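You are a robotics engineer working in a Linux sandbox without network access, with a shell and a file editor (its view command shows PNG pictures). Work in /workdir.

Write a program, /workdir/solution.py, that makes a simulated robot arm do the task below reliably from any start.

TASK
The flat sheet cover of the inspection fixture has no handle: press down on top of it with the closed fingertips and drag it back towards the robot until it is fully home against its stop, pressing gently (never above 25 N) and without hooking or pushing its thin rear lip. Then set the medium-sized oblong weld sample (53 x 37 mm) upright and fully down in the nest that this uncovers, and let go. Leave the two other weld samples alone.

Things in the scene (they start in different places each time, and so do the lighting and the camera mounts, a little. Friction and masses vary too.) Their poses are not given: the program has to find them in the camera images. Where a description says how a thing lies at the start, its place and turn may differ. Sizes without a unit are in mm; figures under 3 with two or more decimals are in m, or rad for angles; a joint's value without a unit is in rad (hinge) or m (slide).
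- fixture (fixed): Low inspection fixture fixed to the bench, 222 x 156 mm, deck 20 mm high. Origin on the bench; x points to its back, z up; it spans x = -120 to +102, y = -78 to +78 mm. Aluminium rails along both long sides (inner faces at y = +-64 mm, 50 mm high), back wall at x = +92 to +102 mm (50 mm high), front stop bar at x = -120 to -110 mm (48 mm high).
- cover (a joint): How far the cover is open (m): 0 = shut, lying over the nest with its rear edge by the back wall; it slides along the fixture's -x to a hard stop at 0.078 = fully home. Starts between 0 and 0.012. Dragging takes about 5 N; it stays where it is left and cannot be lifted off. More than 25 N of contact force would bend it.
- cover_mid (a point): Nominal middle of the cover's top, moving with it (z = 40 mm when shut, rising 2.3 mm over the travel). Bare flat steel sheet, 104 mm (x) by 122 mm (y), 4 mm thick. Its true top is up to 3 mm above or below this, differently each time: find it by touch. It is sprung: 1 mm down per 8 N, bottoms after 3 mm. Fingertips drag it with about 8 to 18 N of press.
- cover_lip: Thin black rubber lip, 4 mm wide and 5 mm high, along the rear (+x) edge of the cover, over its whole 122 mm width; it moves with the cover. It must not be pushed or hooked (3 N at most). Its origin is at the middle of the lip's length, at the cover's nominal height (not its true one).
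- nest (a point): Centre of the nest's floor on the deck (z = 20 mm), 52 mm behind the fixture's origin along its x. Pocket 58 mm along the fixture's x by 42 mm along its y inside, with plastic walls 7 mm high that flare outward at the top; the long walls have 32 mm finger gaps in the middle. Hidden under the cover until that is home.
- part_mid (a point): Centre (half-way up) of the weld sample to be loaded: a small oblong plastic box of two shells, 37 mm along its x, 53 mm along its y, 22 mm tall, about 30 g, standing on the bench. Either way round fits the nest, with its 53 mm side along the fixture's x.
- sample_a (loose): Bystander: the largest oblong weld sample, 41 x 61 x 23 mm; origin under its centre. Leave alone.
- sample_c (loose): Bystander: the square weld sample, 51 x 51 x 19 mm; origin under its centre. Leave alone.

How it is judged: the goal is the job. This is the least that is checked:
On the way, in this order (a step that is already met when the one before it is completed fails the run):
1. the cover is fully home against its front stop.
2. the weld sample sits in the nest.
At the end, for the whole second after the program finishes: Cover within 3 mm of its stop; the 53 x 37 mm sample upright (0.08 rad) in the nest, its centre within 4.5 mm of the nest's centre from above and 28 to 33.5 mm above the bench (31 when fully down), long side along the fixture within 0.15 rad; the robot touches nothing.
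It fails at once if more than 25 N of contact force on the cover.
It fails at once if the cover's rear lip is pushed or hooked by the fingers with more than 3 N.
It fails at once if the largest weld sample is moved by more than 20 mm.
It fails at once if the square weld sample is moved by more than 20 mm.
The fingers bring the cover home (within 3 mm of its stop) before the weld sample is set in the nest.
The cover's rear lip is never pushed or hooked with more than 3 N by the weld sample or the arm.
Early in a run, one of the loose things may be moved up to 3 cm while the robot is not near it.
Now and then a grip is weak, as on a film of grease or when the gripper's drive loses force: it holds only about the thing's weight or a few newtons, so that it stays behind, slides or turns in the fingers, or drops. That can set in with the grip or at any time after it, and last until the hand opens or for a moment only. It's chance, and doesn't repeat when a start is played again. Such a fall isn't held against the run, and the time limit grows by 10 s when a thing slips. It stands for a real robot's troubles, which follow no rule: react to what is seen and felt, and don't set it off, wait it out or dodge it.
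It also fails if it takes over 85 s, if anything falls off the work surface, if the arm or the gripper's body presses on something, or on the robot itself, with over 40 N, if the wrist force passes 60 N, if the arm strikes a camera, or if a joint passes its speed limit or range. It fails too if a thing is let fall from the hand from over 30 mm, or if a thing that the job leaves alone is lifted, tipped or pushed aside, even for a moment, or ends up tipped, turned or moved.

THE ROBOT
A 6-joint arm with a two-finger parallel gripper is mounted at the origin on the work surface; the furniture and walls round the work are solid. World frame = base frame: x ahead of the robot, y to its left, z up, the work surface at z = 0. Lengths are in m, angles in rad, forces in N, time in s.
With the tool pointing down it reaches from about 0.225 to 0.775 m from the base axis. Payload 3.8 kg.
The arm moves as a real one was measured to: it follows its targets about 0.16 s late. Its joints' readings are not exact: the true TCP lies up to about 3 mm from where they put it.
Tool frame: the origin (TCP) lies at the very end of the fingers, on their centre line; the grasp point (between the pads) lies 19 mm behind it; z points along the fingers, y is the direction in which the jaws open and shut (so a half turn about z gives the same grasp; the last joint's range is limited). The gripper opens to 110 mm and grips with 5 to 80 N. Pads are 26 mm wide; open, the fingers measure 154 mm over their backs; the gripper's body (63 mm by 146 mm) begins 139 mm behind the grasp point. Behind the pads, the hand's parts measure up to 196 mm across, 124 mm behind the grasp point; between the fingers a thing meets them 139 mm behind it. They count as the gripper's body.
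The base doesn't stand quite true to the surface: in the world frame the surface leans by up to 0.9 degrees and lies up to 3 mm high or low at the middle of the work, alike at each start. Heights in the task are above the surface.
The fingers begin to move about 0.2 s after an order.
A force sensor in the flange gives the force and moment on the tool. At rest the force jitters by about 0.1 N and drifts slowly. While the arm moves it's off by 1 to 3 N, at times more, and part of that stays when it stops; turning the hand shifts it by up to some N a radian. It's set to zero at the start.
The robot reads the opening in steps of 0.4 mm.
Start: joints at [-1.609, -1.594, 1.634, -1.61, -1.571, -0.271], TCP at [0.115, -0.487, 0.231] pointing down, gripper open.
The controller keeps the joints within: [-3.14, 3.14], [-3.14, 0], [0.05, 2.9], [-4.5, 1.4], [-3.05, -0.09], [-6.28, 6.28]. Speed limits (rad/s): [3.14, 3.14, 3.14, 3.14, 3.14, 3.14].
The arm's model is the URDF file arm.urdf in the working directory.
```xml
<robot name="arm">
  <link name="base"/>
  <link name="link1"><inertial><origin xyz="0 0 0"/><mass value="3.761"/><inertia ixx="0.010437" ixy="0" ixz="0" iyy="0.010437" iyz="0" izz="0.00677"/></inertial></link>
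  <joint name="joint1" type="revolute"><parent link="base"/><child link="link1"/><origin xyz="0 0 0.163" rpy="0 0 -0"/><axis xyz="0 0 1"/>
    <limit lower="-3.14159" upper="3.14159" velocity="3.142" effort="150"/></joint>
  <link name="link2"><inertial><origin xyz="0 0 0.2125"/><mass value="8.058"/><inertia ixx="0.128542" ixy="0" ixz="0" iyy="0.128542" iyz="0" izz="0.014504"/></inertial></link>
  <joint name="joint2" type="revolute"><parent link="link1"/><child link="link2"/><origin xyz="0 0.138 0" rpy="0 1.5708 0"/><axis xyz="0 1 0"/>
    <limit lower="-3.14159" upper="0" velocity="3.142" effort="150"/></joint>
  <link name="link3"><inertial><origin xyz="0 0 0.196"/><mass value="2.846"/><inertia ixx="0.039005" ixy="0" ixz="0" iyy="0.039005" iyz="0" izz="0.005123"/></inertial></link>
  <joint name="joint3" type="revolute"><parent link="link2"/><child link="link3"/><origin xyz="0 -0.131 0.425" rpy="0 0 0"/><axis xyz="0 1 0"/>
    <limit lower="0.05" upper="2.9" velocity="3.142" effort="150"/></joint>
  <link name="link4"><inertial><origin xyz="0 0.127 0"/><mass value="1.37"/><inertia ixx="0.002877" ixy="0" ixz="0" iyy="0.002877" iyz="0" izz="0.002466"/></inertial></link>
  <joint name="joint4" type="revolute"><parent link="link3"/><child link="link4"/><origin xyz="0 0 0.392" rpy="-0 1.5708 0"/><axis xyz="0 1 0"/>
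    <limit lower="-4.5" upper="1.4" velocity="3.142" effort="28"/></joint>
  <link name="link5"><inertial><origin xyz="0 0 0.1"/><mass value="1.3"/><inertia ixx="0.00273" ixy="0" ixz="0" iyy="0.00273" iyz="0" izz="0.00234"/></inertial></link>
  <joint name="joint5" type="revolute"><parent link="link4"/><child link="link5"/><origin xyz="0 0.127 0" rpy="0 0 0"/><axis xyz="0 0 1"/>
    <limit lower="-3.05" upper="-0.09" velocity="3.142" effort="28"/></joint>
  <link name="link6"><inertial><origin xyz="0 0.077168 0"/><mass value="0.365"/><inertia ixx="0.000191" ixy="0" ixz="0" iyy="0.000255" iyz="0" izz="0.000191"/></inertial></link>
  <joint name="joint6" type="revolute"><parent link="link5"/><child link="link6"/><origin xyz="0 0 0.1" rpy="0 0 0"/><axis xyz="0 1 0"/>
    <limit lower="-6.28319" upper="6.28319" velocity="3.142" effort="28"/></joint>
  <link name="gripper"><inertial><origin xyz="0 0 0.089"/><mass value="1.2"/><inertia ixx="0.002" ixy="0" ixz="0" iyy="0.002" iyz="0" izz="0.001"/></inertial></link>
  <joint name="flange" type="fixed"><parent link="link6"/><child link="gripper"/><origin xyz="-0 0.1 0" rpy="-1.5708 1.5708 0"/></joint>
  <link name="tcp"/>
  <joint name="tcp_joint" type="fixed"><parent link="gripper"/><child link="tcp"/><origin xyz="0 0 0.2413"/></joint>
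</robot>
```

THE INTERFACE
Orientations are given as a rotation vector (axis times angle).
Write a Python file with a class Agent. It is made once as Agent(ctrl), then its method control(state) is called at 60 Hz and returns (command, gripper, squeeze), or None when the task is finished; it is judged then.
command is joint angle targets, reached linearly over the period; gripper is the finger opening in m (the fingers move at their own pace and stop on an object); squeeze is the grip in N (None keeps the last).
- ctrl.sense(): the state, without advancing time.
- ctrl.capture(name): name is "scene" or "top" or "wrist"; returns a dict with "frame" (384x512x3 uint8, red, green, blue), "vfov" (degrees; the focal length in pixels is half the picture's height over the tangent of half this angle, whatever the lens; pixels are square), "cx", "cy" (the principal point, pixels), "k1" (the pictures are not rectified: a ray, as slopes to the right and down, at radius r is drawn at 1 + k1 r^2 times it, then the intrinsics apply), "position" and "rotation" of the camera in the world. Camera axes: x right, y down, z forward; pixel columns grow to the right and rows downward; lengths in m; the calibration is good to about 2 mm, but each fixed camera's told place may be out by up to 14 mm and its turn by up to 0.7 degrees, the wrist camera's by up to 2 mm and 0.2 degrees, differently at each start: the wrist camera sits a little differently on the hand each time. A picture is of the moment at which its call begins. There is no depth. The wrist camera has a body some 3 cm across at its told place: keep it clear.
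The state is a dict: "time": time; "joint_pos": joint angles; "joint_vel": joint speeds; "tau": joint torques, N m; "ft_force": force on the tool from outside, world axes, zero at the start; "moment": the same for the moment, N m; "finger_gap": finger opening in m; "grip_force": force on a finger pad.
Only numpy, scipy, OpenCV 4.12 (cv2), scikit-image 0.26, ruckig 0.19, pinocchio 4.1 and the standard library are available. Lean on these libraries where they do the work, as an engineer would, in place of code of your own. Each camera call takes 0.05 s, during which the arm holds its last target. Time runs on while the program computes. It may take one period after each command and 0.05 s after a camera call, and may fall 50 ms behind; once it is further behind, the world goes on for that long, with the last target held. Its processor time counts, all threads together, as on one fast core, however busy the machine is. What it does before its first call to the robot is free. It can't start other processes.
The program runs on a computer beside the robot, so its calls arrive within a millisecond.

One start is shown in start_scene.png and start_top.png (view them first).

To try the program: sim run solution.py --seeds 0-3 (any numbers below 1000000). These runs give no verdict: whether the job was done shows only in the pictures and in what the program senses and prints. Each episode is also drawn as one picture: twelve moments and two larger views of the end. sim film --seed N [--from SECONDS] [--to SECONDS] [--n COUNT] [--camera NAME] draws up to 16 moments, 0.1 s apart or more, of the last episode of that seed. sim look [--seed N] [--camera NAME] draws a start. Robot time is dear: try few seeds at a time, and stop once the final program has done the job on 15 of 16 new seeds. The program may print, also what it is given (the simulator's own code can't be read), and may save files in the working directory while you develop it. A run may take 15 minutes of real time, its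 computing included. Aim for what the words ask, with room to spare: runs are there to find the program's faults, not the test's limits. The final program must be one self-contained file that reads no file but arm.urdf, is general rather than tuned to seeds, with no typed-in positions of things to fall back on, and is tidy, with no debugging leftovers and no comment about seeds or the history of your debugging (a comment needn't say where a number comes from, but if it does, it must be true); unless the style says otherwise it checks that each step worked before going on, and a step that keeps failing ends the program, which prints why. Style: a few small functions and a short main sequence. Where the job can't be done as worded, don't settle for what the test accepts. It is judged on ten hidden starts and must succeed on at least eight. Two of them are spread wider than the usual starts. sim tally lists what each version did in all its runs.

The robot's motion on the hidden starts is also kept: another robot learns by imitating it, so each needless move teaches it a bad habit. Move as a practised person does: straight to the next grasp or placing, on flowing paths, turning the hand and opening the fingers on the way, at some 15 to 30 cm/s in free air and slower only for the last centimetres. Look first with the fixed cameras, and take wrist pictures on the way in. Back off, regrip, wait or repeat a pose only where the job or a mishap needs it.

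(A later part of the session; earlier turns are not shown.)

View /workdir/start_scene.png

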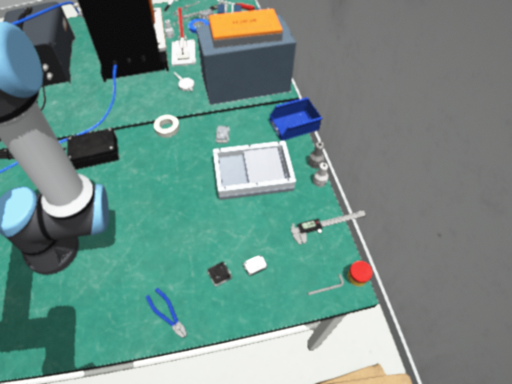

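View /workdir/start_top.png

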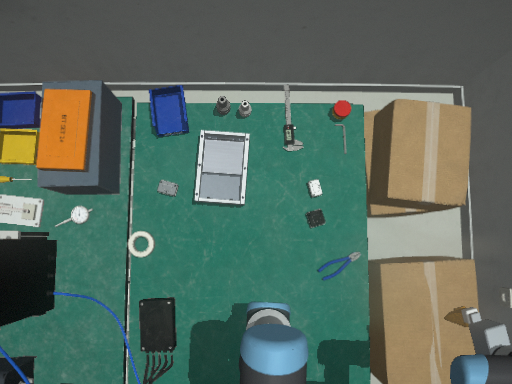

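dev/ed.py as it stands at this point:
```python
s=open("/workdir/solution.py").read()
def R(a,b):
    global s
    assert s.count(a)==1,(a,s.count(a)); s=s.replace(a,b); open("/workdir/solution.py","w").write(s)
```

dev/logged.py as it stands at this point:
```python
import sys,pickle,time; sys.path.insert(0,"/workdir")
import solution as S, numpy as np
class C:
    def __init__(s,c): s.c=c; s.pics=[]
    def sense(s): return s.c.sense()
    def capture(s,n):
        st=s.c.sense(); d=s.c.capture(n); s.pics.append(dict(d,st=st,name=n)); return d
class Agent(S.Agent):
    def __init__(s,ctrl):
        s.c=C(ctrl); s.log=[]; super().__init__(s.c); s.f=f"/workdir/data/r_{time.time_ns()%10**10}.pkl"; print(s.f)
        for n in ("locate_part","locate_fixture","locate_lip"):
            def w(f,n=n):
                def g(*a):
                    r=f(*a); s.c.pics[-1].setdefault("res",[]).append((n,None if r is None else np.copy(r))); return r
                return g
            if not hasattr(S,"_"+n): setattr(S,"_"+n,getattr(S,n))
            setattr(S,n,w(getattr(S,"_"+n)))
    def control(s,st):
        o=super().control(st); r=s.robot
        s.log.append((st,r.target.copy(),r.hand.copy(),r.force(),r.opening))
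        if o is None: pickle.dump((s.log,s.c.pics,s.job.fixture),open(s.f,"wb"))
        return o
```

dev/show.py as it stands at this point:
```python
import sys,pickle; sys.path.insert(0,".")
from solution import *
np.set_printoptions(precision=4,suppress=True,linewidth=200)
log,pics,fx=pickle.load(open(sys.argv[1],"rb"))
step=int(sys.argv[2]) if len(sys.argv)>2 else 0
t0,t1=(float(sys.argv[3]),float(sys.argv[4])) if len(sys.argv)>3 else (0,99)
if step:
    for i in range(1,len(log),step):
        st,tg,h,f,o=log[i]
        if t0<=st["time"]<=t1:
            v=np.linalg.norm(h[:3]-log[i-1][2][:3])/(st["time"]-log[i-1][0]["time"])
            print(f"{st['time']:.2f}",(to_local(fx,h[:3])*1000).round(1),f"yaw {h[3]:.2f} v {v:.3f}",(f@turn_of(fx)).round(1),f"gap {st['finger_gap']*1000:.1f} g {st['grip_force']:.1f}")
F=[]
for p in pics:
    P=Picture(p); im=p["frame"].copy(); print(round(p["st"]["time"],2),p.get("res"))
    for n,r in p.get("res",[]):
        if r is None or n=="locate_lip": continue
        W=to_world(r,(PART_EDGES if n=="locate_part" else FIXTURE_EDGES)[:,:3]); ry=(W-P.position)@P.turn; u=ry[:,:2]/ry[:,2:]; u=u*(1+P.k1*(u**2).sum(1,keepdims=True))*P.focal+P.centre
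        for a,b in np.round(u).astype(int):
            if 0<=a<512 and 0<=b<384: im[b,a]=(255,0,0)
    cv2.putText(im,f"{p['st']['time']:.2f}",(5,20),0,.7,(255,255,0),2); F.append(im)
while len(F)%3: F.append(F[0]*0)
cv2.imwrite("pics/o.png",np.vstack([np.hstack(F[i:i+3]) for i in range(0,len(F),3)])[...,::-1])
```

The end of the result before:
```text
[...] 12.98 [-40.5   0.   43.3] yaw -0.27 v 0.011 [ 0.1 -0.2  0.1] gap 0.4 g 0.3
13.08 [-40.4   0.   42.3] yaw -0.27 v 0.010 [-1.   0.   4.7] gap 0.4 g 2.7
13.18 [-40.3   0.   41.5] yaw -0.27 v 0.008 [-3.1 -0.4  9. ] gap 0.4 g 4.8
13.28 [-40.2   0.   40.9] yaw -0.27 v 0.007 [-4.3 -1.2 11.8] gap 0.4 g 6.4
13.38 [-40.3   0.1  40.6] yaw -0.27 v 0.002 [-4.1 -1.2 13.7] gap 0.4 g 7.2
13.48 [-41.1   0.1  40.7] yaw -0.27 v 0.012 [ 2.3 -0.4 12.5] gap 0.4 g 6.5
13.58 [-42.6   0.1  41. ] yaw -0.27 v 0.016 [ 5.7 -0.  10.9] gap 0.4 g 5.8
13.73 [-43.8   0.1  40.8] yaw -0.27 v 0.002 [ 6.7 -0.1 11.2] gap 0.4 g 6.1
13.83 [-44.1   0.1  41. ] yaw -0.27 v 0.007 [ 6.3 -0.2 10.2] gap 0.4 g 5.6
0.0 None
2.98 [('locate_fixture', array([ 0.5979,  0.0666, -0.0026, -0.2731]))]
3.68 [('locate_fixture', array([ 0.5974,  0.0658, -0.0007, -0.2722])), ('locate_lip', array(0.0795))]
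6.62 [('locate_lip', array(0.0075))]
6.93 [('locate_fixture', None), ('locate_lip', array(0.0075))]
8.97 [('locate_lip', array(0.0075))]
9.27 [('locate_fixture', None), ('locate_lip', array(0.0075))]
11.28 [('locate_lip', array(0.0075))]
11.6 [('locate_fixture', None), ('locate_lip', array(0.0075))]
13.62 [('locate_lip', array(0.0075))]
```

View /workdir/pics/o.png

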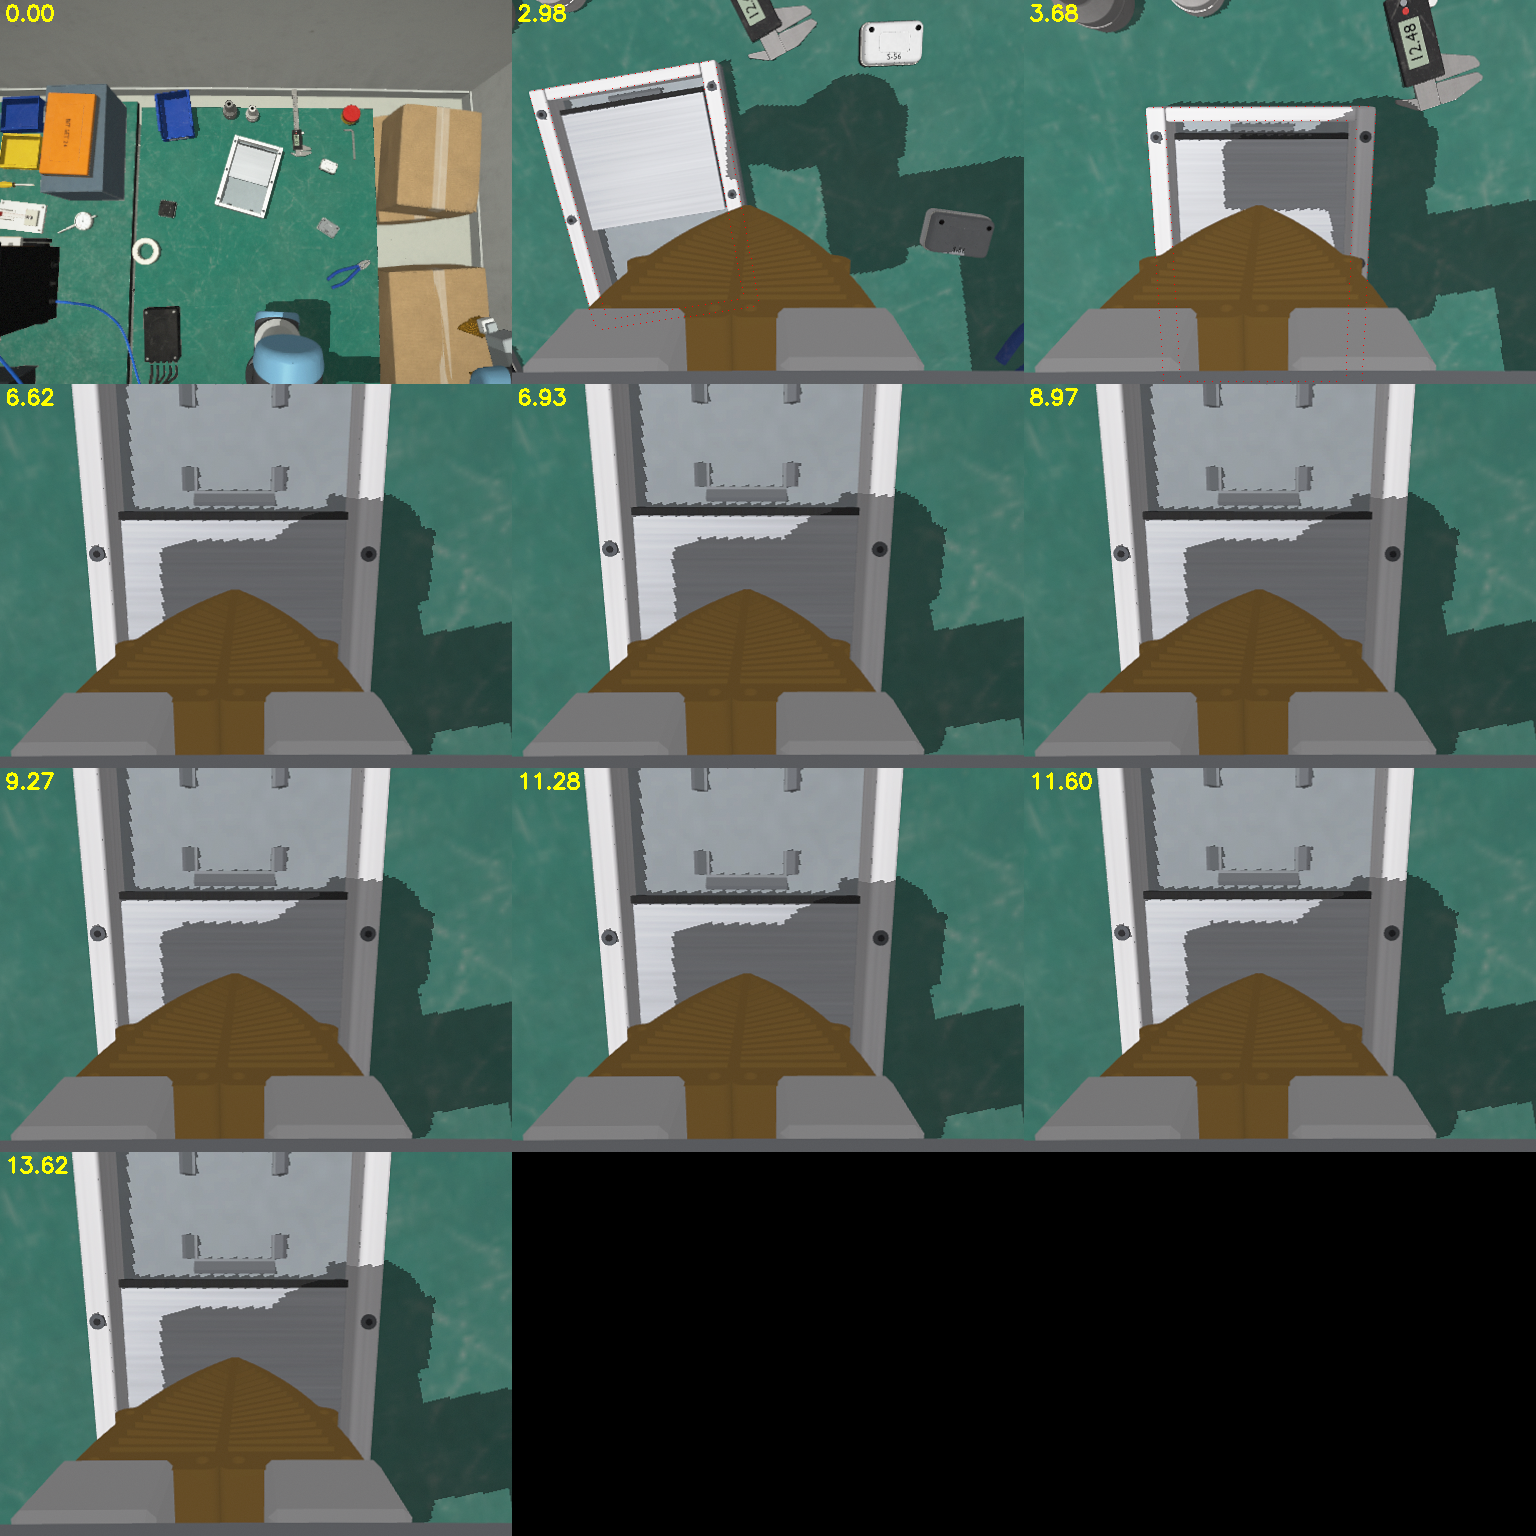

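```bash
cd /workdir; PYTHONPATH=dev python3 - <<'E'
from ed import R
R("LIP_HOME = 0.006 ","LIP_HOME = 0.008 ")
R("PRESS = 14.0","PRESS = 16.0\nFIRM_PRESS = 18.0")
R("return pose if share.min() > 0.25 else None","return pose if share.mean(axis=1).min() > 0.2 else None")
R("(np.linalg.norm(felt) - 21) / 5","(np.linalg.norm(felt) - 21) / 10")
R("< 0.75 * PRESS","< 0.8 * PRESS")
R('''    def drag_cover(self):
        """Press on the cover and drag it a little past home, so the fingertips slide at the stop."""
        robot = self.robot
        yield from self.touch_cover()
        travel = self.lip - LIP_HOME + 0.004
        slope = np.array([-1.0, 0.0, COVER_RISE / COVER_TRAVEL])
        robot.shift(np.r_[turn_of(self.fixture) @ slope * travel, 0.0], DRAG_SPEED)
        while robot.strokes or robot.distance_left() > 0.003:
            self.bear_down(PRESS)
            yield
        picture = robot.look()
        robot.move_to_height(self.height(LOOK_HEIGHT, robot.hand))
        self.lip = locate_lip(picture, self.fixture)
        self.note(f"cover {1000 * (self.lip - LIP_HOME):.1f} mm from its stop")
        yield from until(lambda: robot.target[2] > self.height(RAIL_TOP + 0.003, robot.hand))
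        return self.lip - LIP_HOME < 0.0015
''','''    def pull_cover(self, force):
        """Pull a little past home, so that the fingertips end by sliding; says if it is home."""
        robot = self.robot
        travel = self.lip - LIP_HOME + 0.007
        slope = np.array([-1.0, 0.0, COVER_RISE / COVER_TRAVEL])
        robot.shift(np.r_[turn_of(self.fixture) @ slope * travel, 0.0], DRAG_SPEED)
        while robot.strokes:
            self.bear_down(force)
            yield
        self.lip = locate_lip(robot.look(), self.fixture)
        self.note(f"cover {1000 * (self.lip - LIP_HOME):.1f} mm from its stop")
        return self.lip - LIP_HOME < 0.0012

    def drag_cover(self):
        robot = self.robot
        yield from self.touch_cover()
        home = yield from self.pull_cover(PRESS)
        if not home and self.lip - LIP_HOME < 0.012:
            home = yield from self.pull_cover(FIRM_PRESS)
        robot.move_to_height(self.height(LOOK_HEIGHT, robot.hand))
        yield from until(lambda: robot.target[2] > self.height(RAIL_TOP + 0.003, robot.hand))
        return home
''')
E
sim run dev/logged.py --seeds 0 | tee out.txt; python3 dev/show.py $(grep -o '/workdir/data/r_.*pkl' out.txt) 6 4.7 30
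```

View /workdir/pics/o.png

```text
seed 0: ran (15.05 s, 0.12 s of it while the program computed)
  peaks (forces smoothed over 0.04 s; joint_speed as a share of its limit): {'wrist_N': 17.55, 'joint_speed': 0.62}
  printed:
    /workdir/data/r_5225882687.pkl
      6.6 s: cover -0.5 mm from its stop
     12.8 s: sample set down at +2.2 mm from the expected height
     13.7 s: sample (+0.4, +0.0) mm and +0.00 rad from the nest's centre line
     13.7 s: done
seed 0 drawn, picture: /workdir/pics/film_16_0.png
1 run
4.78 [31.6  0.  40.6] yaw -0.27 v 0.009 [-0.8 -0.4  2.4] gap 0.4 g 1.4
4.88 [31.7  0.  39.7] yaw -0.27 v 0.007 [-2.3 -0.7  6.9] gap 0.4 g 3.5
4.98 [31.7  0.  39. ] yaw -0.27 v 0.005 [-3.6 -0.7 10.4] gap 0.4 g 5.3
5.08 [31.8  0.1 38.5] yaw -0.27 v 0.005 [-4.6 -1.2 13.1] gap 0.4 g 6.6
5.18 [31.9  0.1 38.2] yaw -0.27 v 0.003 [-4.8 -1.6 14.8] gap 0.4 g 7.4
5.28 [31.5  0.1 38.2] yaw -0.27 v 0.009 [-0.4 -1.3 14.8] gap 0.4 g 7.3
5.38 [29.2  0.  38.5] yaw -0.27 v 0.039 [ 6.3 -0.  12.6] gap 0.4 g 6.1
5.48 [24.2  0.  38.6] yaw -0.27 v 0.054 [ 6.  -0.5 12.8] gap 0.4 g 6.5
5.58 [18.5 -0.  38.6] yaw -0.27 v 0.057 [ 5.9 -0.9 13.7] gap 0.4 g 6.9
5.68 [12.7  0.  38.6] yaw -0.27 v 0.059 [ 6.7 -0.7 14.7] gap 0.4 g 7.2
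5.78 [ 6.8 -0.  38.7] yaw -0.27 v 0.060 [ 6.3 -1.  15.1] gap 0.4 g 7.6
5.88 [ 0.8 -0.  38.8] yaw -0.27 v 0.062 [ 6.7 -1.3 15.8] gap 0.4 g 7.8
5.98 [-5.1 -0.  38.9] yaw -0.27 v 0.060 [ 6.5 -1.  16.3] gap 0.4 g 7.9
6.08 [-11.1  -0.   39. ] yaw -0.27 v 0.060 [ 6.1 -0.6 15.7] gap 0.4 g 8.0
6.18 [-17.1  -0.1  39.2] yaw -0.27 v 0.062 [ 6.3 -1.5 16.4] gap 0.4 g 8.1
6.28 [-23.1  -0.1  39.4] yaw -0.27 v 0.059 [ 5.8 -1.8 15.9] gap 0.4 g 8.1
6.38 [-29.1  -0.1  39.5] yaw -0.27 v 0.061 [ 6.4 -1.8 16.3] gap 0.4 g 8.2
6.48 [-35.1  -0.1  39.7] yaw -0.27 v 0.060 [ 5.8 -2.  16.4] gap 0.4 g 8.2
6.58 [-40.5  -0.1  39.9] yaw -0.27 v 0.046 [ 5.3 -2.2 16.1] gap 0.4 g 8.2
6.73 [-43.8   0.1  40.1] yaw -0.27 v 0.013 [ 7.9 -0.2 15.2] gap 0.4 g 7.7
6.83 [-44.6   0.1  40.5] yaw -0.27 v 0.012 [ 6.9  0.  12.9] gap 0.4 g 6.6
6.93 [-46.1   0.   43.2] yaw -0.27 v 0.049 [0.7 0.2 1.2] gap 0.4 g 0.2
7.03 [-47.   -0.1  52. ] yaw -0.27 v 0.123 [ 0.1 -0.4 -1.5] gap 0.4 g 0.0
7.13 [-46.   -1.   67.6] yaw -0.26 v 0.175 [-1.   0.9 -0.1] gap 1.9 g 0.0
7.23 [-42.5  -5.6  85.5] yaw -0.23 v 0.196 [-1.2  1.6 -0.2] gap 32.7 g 0.0
7.33 [-35.6 -15.9 100.6] yaw -0.16 v 0.202 [-0.9  0.5  0.8] gap 50.4 g 0.0
7.43 [-25.2 -32.3 109.7] yaw -0.05 v 0.230 [-1.8 -0.6  1.1] gap 52.7 g 0.0
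7.53 [-12.4 -52.9 113.1] yaw 0.08 v 0.255 [-1.  -1.7  0.2] gap 53.1 g 0.0
7.63 [  1.3 -75.1 114. ] yaw 0.23 v 0.267 [-1.3 -3.4 -0.4] gap 53.1 g 0.0
7.73 [ 15.4 -97.9 114.2] yaw 0.38 v 0.269 [-1.3 -4.  -0. ] gap 53.1 g 0.0
7.83 [  29.6 -120.8  114.1] yaw 0.53 v 0.273 [-0.3 -5.2  0. ] gap 53.1 g 0.0
7.93 [  43.8 -143.7  113.9] yaw 0.68 v 0.272 [-0.7 -5.1  0.8] gap 53.1 g 0.0
8.03 [  57.9 -166.6  113.7] yaw 0.83 v 0.269 [ 0.9 -8.7 -0.4] gap 53.1 g 0.0
8.18 [  77.  -197.7  113.4] yaw 1.03 v 0.225 [ 2.  -9.9  0.2] gap 53.1 g 0.0
8.28 [  84.5 -210.3  113.2] yaw 1.11 v 0.127 [ 2.8 -9.6 -0.3] gap 53.1 g 0.0
8.38 [  90.  -219.3  113.2] yaw 1.17 v 0.087 [  2.9 -11.    0.1] gap 53.1 g 0.0
8.53 [  93.6 -225.3  113. ] yaw 1.21 v 0.020 [ 3.3 -9.9 -0.3] gap 53.1 g 0.0
8.63 [  94.3 -226.3  113. ] yaw 1.22 v 0.009 [  3.2 -10.4  -0.3] gap 53.1 g 0.0
8.73 [  95.4 -228.   111.5] yaw 1.22 v 0.043 [ 3.4 -9.4  1. ] gap 53.1 g 0.0
8.83 [  97.9 -232.6  105.1] yaw 1.21 v 0.113 [ 2.7 -9.4  0.5] gap 53.1 g 0.0
8.93 [ 101.  -238.9   93.6] yaw 1.19 v 0.148 [  2.4 -10.6   0.9] gap 53.1 g 0.0
9.08 [ 103.4 -244.3   72.9] yaw 1.18 v 0.126 [-0.3 -1.  -1.3] gap 53.1 g 0.0
9.18 [ 103.9 -245.2   62.1] yaw 1.18 v 0.112 [ 0.3 -0.2  0.2] gap 53.1 g 0.0
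9.28 [ 104.  -245.4   49.1] yaw 1.18 v 0.140 [ 0.5  0.1 -0. ] gap 53.1 g 0.0
9.38 [ 103.8 -245.4   34.8] yaw 1.18 v 0.143 [ 0.1  0.1 -0.8] gap 53.1 g 0.0
9.48 [ 103.5 -245.4   21.6] yaw 1.18 v 0.117 [ 0.6 -0.2 -1.2] gap 53.1 g 0.0
9.58 [ 103.1 -245.3   12.8] yaw 1.18 v 0.066 [-0.1 -0.1 -1.2] gap 53.1 g 0.0
9.68 [ 103.1 -245.3    9.3] yaw 1.18 v 0.021 [ 0.1 -0.7 -0.7] gap 53.1 g 0.0
9.78 [ 103.2 -245.3    8.3] yaw 1.18 v 0.005 [ 0.  -0.5 -0.6] gap 53.1 g 0.0
9.88 [ 103.2 -245.3    8. ] yaw 1.18 v 0.002 [ 0.3 -0.4 -0.3] gap 38.9 g 0.5
9.98 [ 103.3 -245.4    8. ] yaw 1.18 v 0.001 [-0.1 -0.4  0.6] gap 35.0 g 30.0
10.08 [ 103.1 -245.3    8.3] yaw 1.18 v 0.011 [ 0.3 -0.1 -1. ] gap 35.0 g 30.0
10.18 [ 103.1 -245.3   11.9] yaw 1.18 v 0.060 [-0.   0.4 -2.3] gap 35.0 g 30.0
10.28 [ 103.2 -245.3   21.5] yaw 1.18 v 0.122 [-0.2 -0.4 -2.6] gap 35.0 g 30.0
10.43 [ 104.1 -245.4   43. ] yaw 1.18 v 0.123 [ 0.4  0.2 -0.5] gap 35.0 g 30.0
10.53 [ 104.  -245.    55.3] yaw 1.18 v 0.129 [ 0.2 -0.6 -1.4] gap 35.0 g 30.0
10.63 [ 103.7 -242.3   66.8] yaw 1.16 v 0.110 [ 0.8 -1.5 -0.4] gap 35.8 g 12.2
10.73 [ 102.1 -233.8   73.3] yaw 1.11 v 0.126 [ 0.1 -1.5  0.2] gap 37.0 g 2.6
10.83 [  98.7 -218.1   75.6] yaw 1.02 v 0.191 [-0.8 -1.5 -1. ] gap 34.3 g 30.0
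10.93 [  94.2 -196.2   76.4] yaw 0.89 v 0.243 [-0.7  0.1 -1.6] gap 34.3 g 30.0
11.03 [  89.  -171.2   76.7] yaw 0.75 v 0.262 [-1.8  1.3 -0.6] gap 34.3 g 30.0
11.13 [  83.5 -145.2   76.8] yaw 0.60 v 0.268 [-3.4  2.1 -1. ] gap 34.3 g 30.0
11.23 [  78.  -118.9   76.9] yaw 0.44 v 0.271 [-4.6  4.8 -1.7] gap 34.3 g 30.0
11.33 [ 72.4 -92.5  77. ] yaw 0.29 v 0.272 [-4.3  4.6 -1. ] gap 34.3 g 30.0
11.43 [ 66.8 -66.2  77. ] yaw 0.13 v 0.269 [-3.4  5.7 -2.5] gap 34.3 g 30.0
11.53 [ 61.5 -41.5  77.1] yaw -0.01 v 0.239 [-3.8  7.9 -1.5] gap 34.3 g 30.0
11.68 [ 55.5 -14.3  77.1] yaw -0.17 v 0.131 [-3.5 10.1 -0.4] gap 34.3 g 30.0
11.78 [53.6 -5.6 77.1] yaw -0.22 v 0.069 [-3.   9.7 -0.9] gap 34.3 g 30.0
11.88 [52.7 -1.2 75.5] yaw -0.25 v 0.039 [-3.5  9.8 -0.5] gap 34.3 g 30.0
11.98 [52.3  0.3 69.4] yaw -0.26 v 0.086 [-3.   9.9 -0.2] gap 34.3 g 30.0
12.08 [52.   0.8 59. ] yaw -0.27 v 0.118 [-2.8 10.2 -0.5] gap 34.3 g 30.0
12.18 [51.6  0.9 47.8] yaw -0.27 v 0.105 [-0.3  0.1 -1.2] gap 34.3 g 30.0
12.28 [51.4  0.8 39.8] yaw -0.27 v 0.061 [-0.8  0.3 -1.2] gap 34.3 g 30.0
12.38 [51.3  0.8 35.7] yaw -0.27 v 0.030 [-0.5  0.3 -0.3] gap 34.3 g 30.0
12.48 [51.3  0.9 33.6] yaw -0.27 v 0.017 [-0.1  0.5 -0.2] gap 34.3 g 30.0
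12.58 [51.3  0.9 32.2] yaw -0.27 v 0.014 [ 0.1  0.6 -0.3] gap 34.3 g 30.0
12.68 [51.3  0.9 31. ] yaw -0.27 v 0.014 [-0.3  0.1 -0.2] gap 34.3 g 30.0
12.78 [51.5  0.9 30. ] yaw -0.27 v 0.009 [-1.   0.5  4.6] gap 34.3 g 30.0
12.88 [51.8  1.  29.4] yaw -0.27 v 0.005 [-2.3  0.1 11.1] gap 34.3 g 30.0
12.98 [52.   1.  29.2] yaw -0.27 v 0.003 [-2.1 -0.3 12.5] gap 36.2 g 6.9
13.08 [51.3  0.9 27.9] yaw -0.27 v 0.007 [0.3 0.4 0.1] gap 50.4 g 0.0
13.18 [51.2  0.9 27.9] yaw -0.27 v 0.008 [-0.1  0.4  0. ] gap 52.7 g 0.0
13.28 [51.2  0.8 30.7] yaw -0.27 v 0.046 [-0.4 -0.3 -1.5] gap 53.1 g 0.0
13.38 [51.3  0.8 39.2] yaw -0.27 v 0.112 [-0.2  0.3 -1.8] gap 53.1 g 0.0
13.48 [51.7  0.9 53.5] yaw -0.27 v 0.161 [-1.   0.3 -0.7] gap 53.1 g 0.0
13.58 [52.2  0.9 69.9] yaw -0.27 v 0.161 [-0.2 -0.  -0.2] gap 53.1 g 0.0
13.68 [52.5  1.  83.5] yaw -0.27 v 0.112 [0.1 0.5 0.6] gap 53.1 g 0.0
0.0 None
2.98 [('locate_fixture', array([ 0.5978,  0.0665, -0.0023, -0.2721]))]
3.68 [('locate_fixture', array([ 0.5973,  0.0658, -0.0006, -0.2718])), ('locate_lip', array(0.0795))]
6.6 [('locate_lip', array(0.0075))]
8.12 [('locate_part', None), ('locate_part', None), ('locate_part', None)]
8.45 [('locate_part', array([ 0.6305, -0.1984,  0.0006,  1.1781]))]
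9.0 [('locate_part', array([ 0.6307, -0.1982,  0.0008,  1.1828]))]
10.32 [('locate_part', array([ 0.6318, -0.198 ,  0.0189,  1.1742]))]
11.6 [('locate_part', array([ 0.6458,  0.023 ,  0.0694, -0.097 ]))]
13.7 [('locate_part', array([ 0.6474,  0.0519,  0.0201, -0.268 ]))]
```

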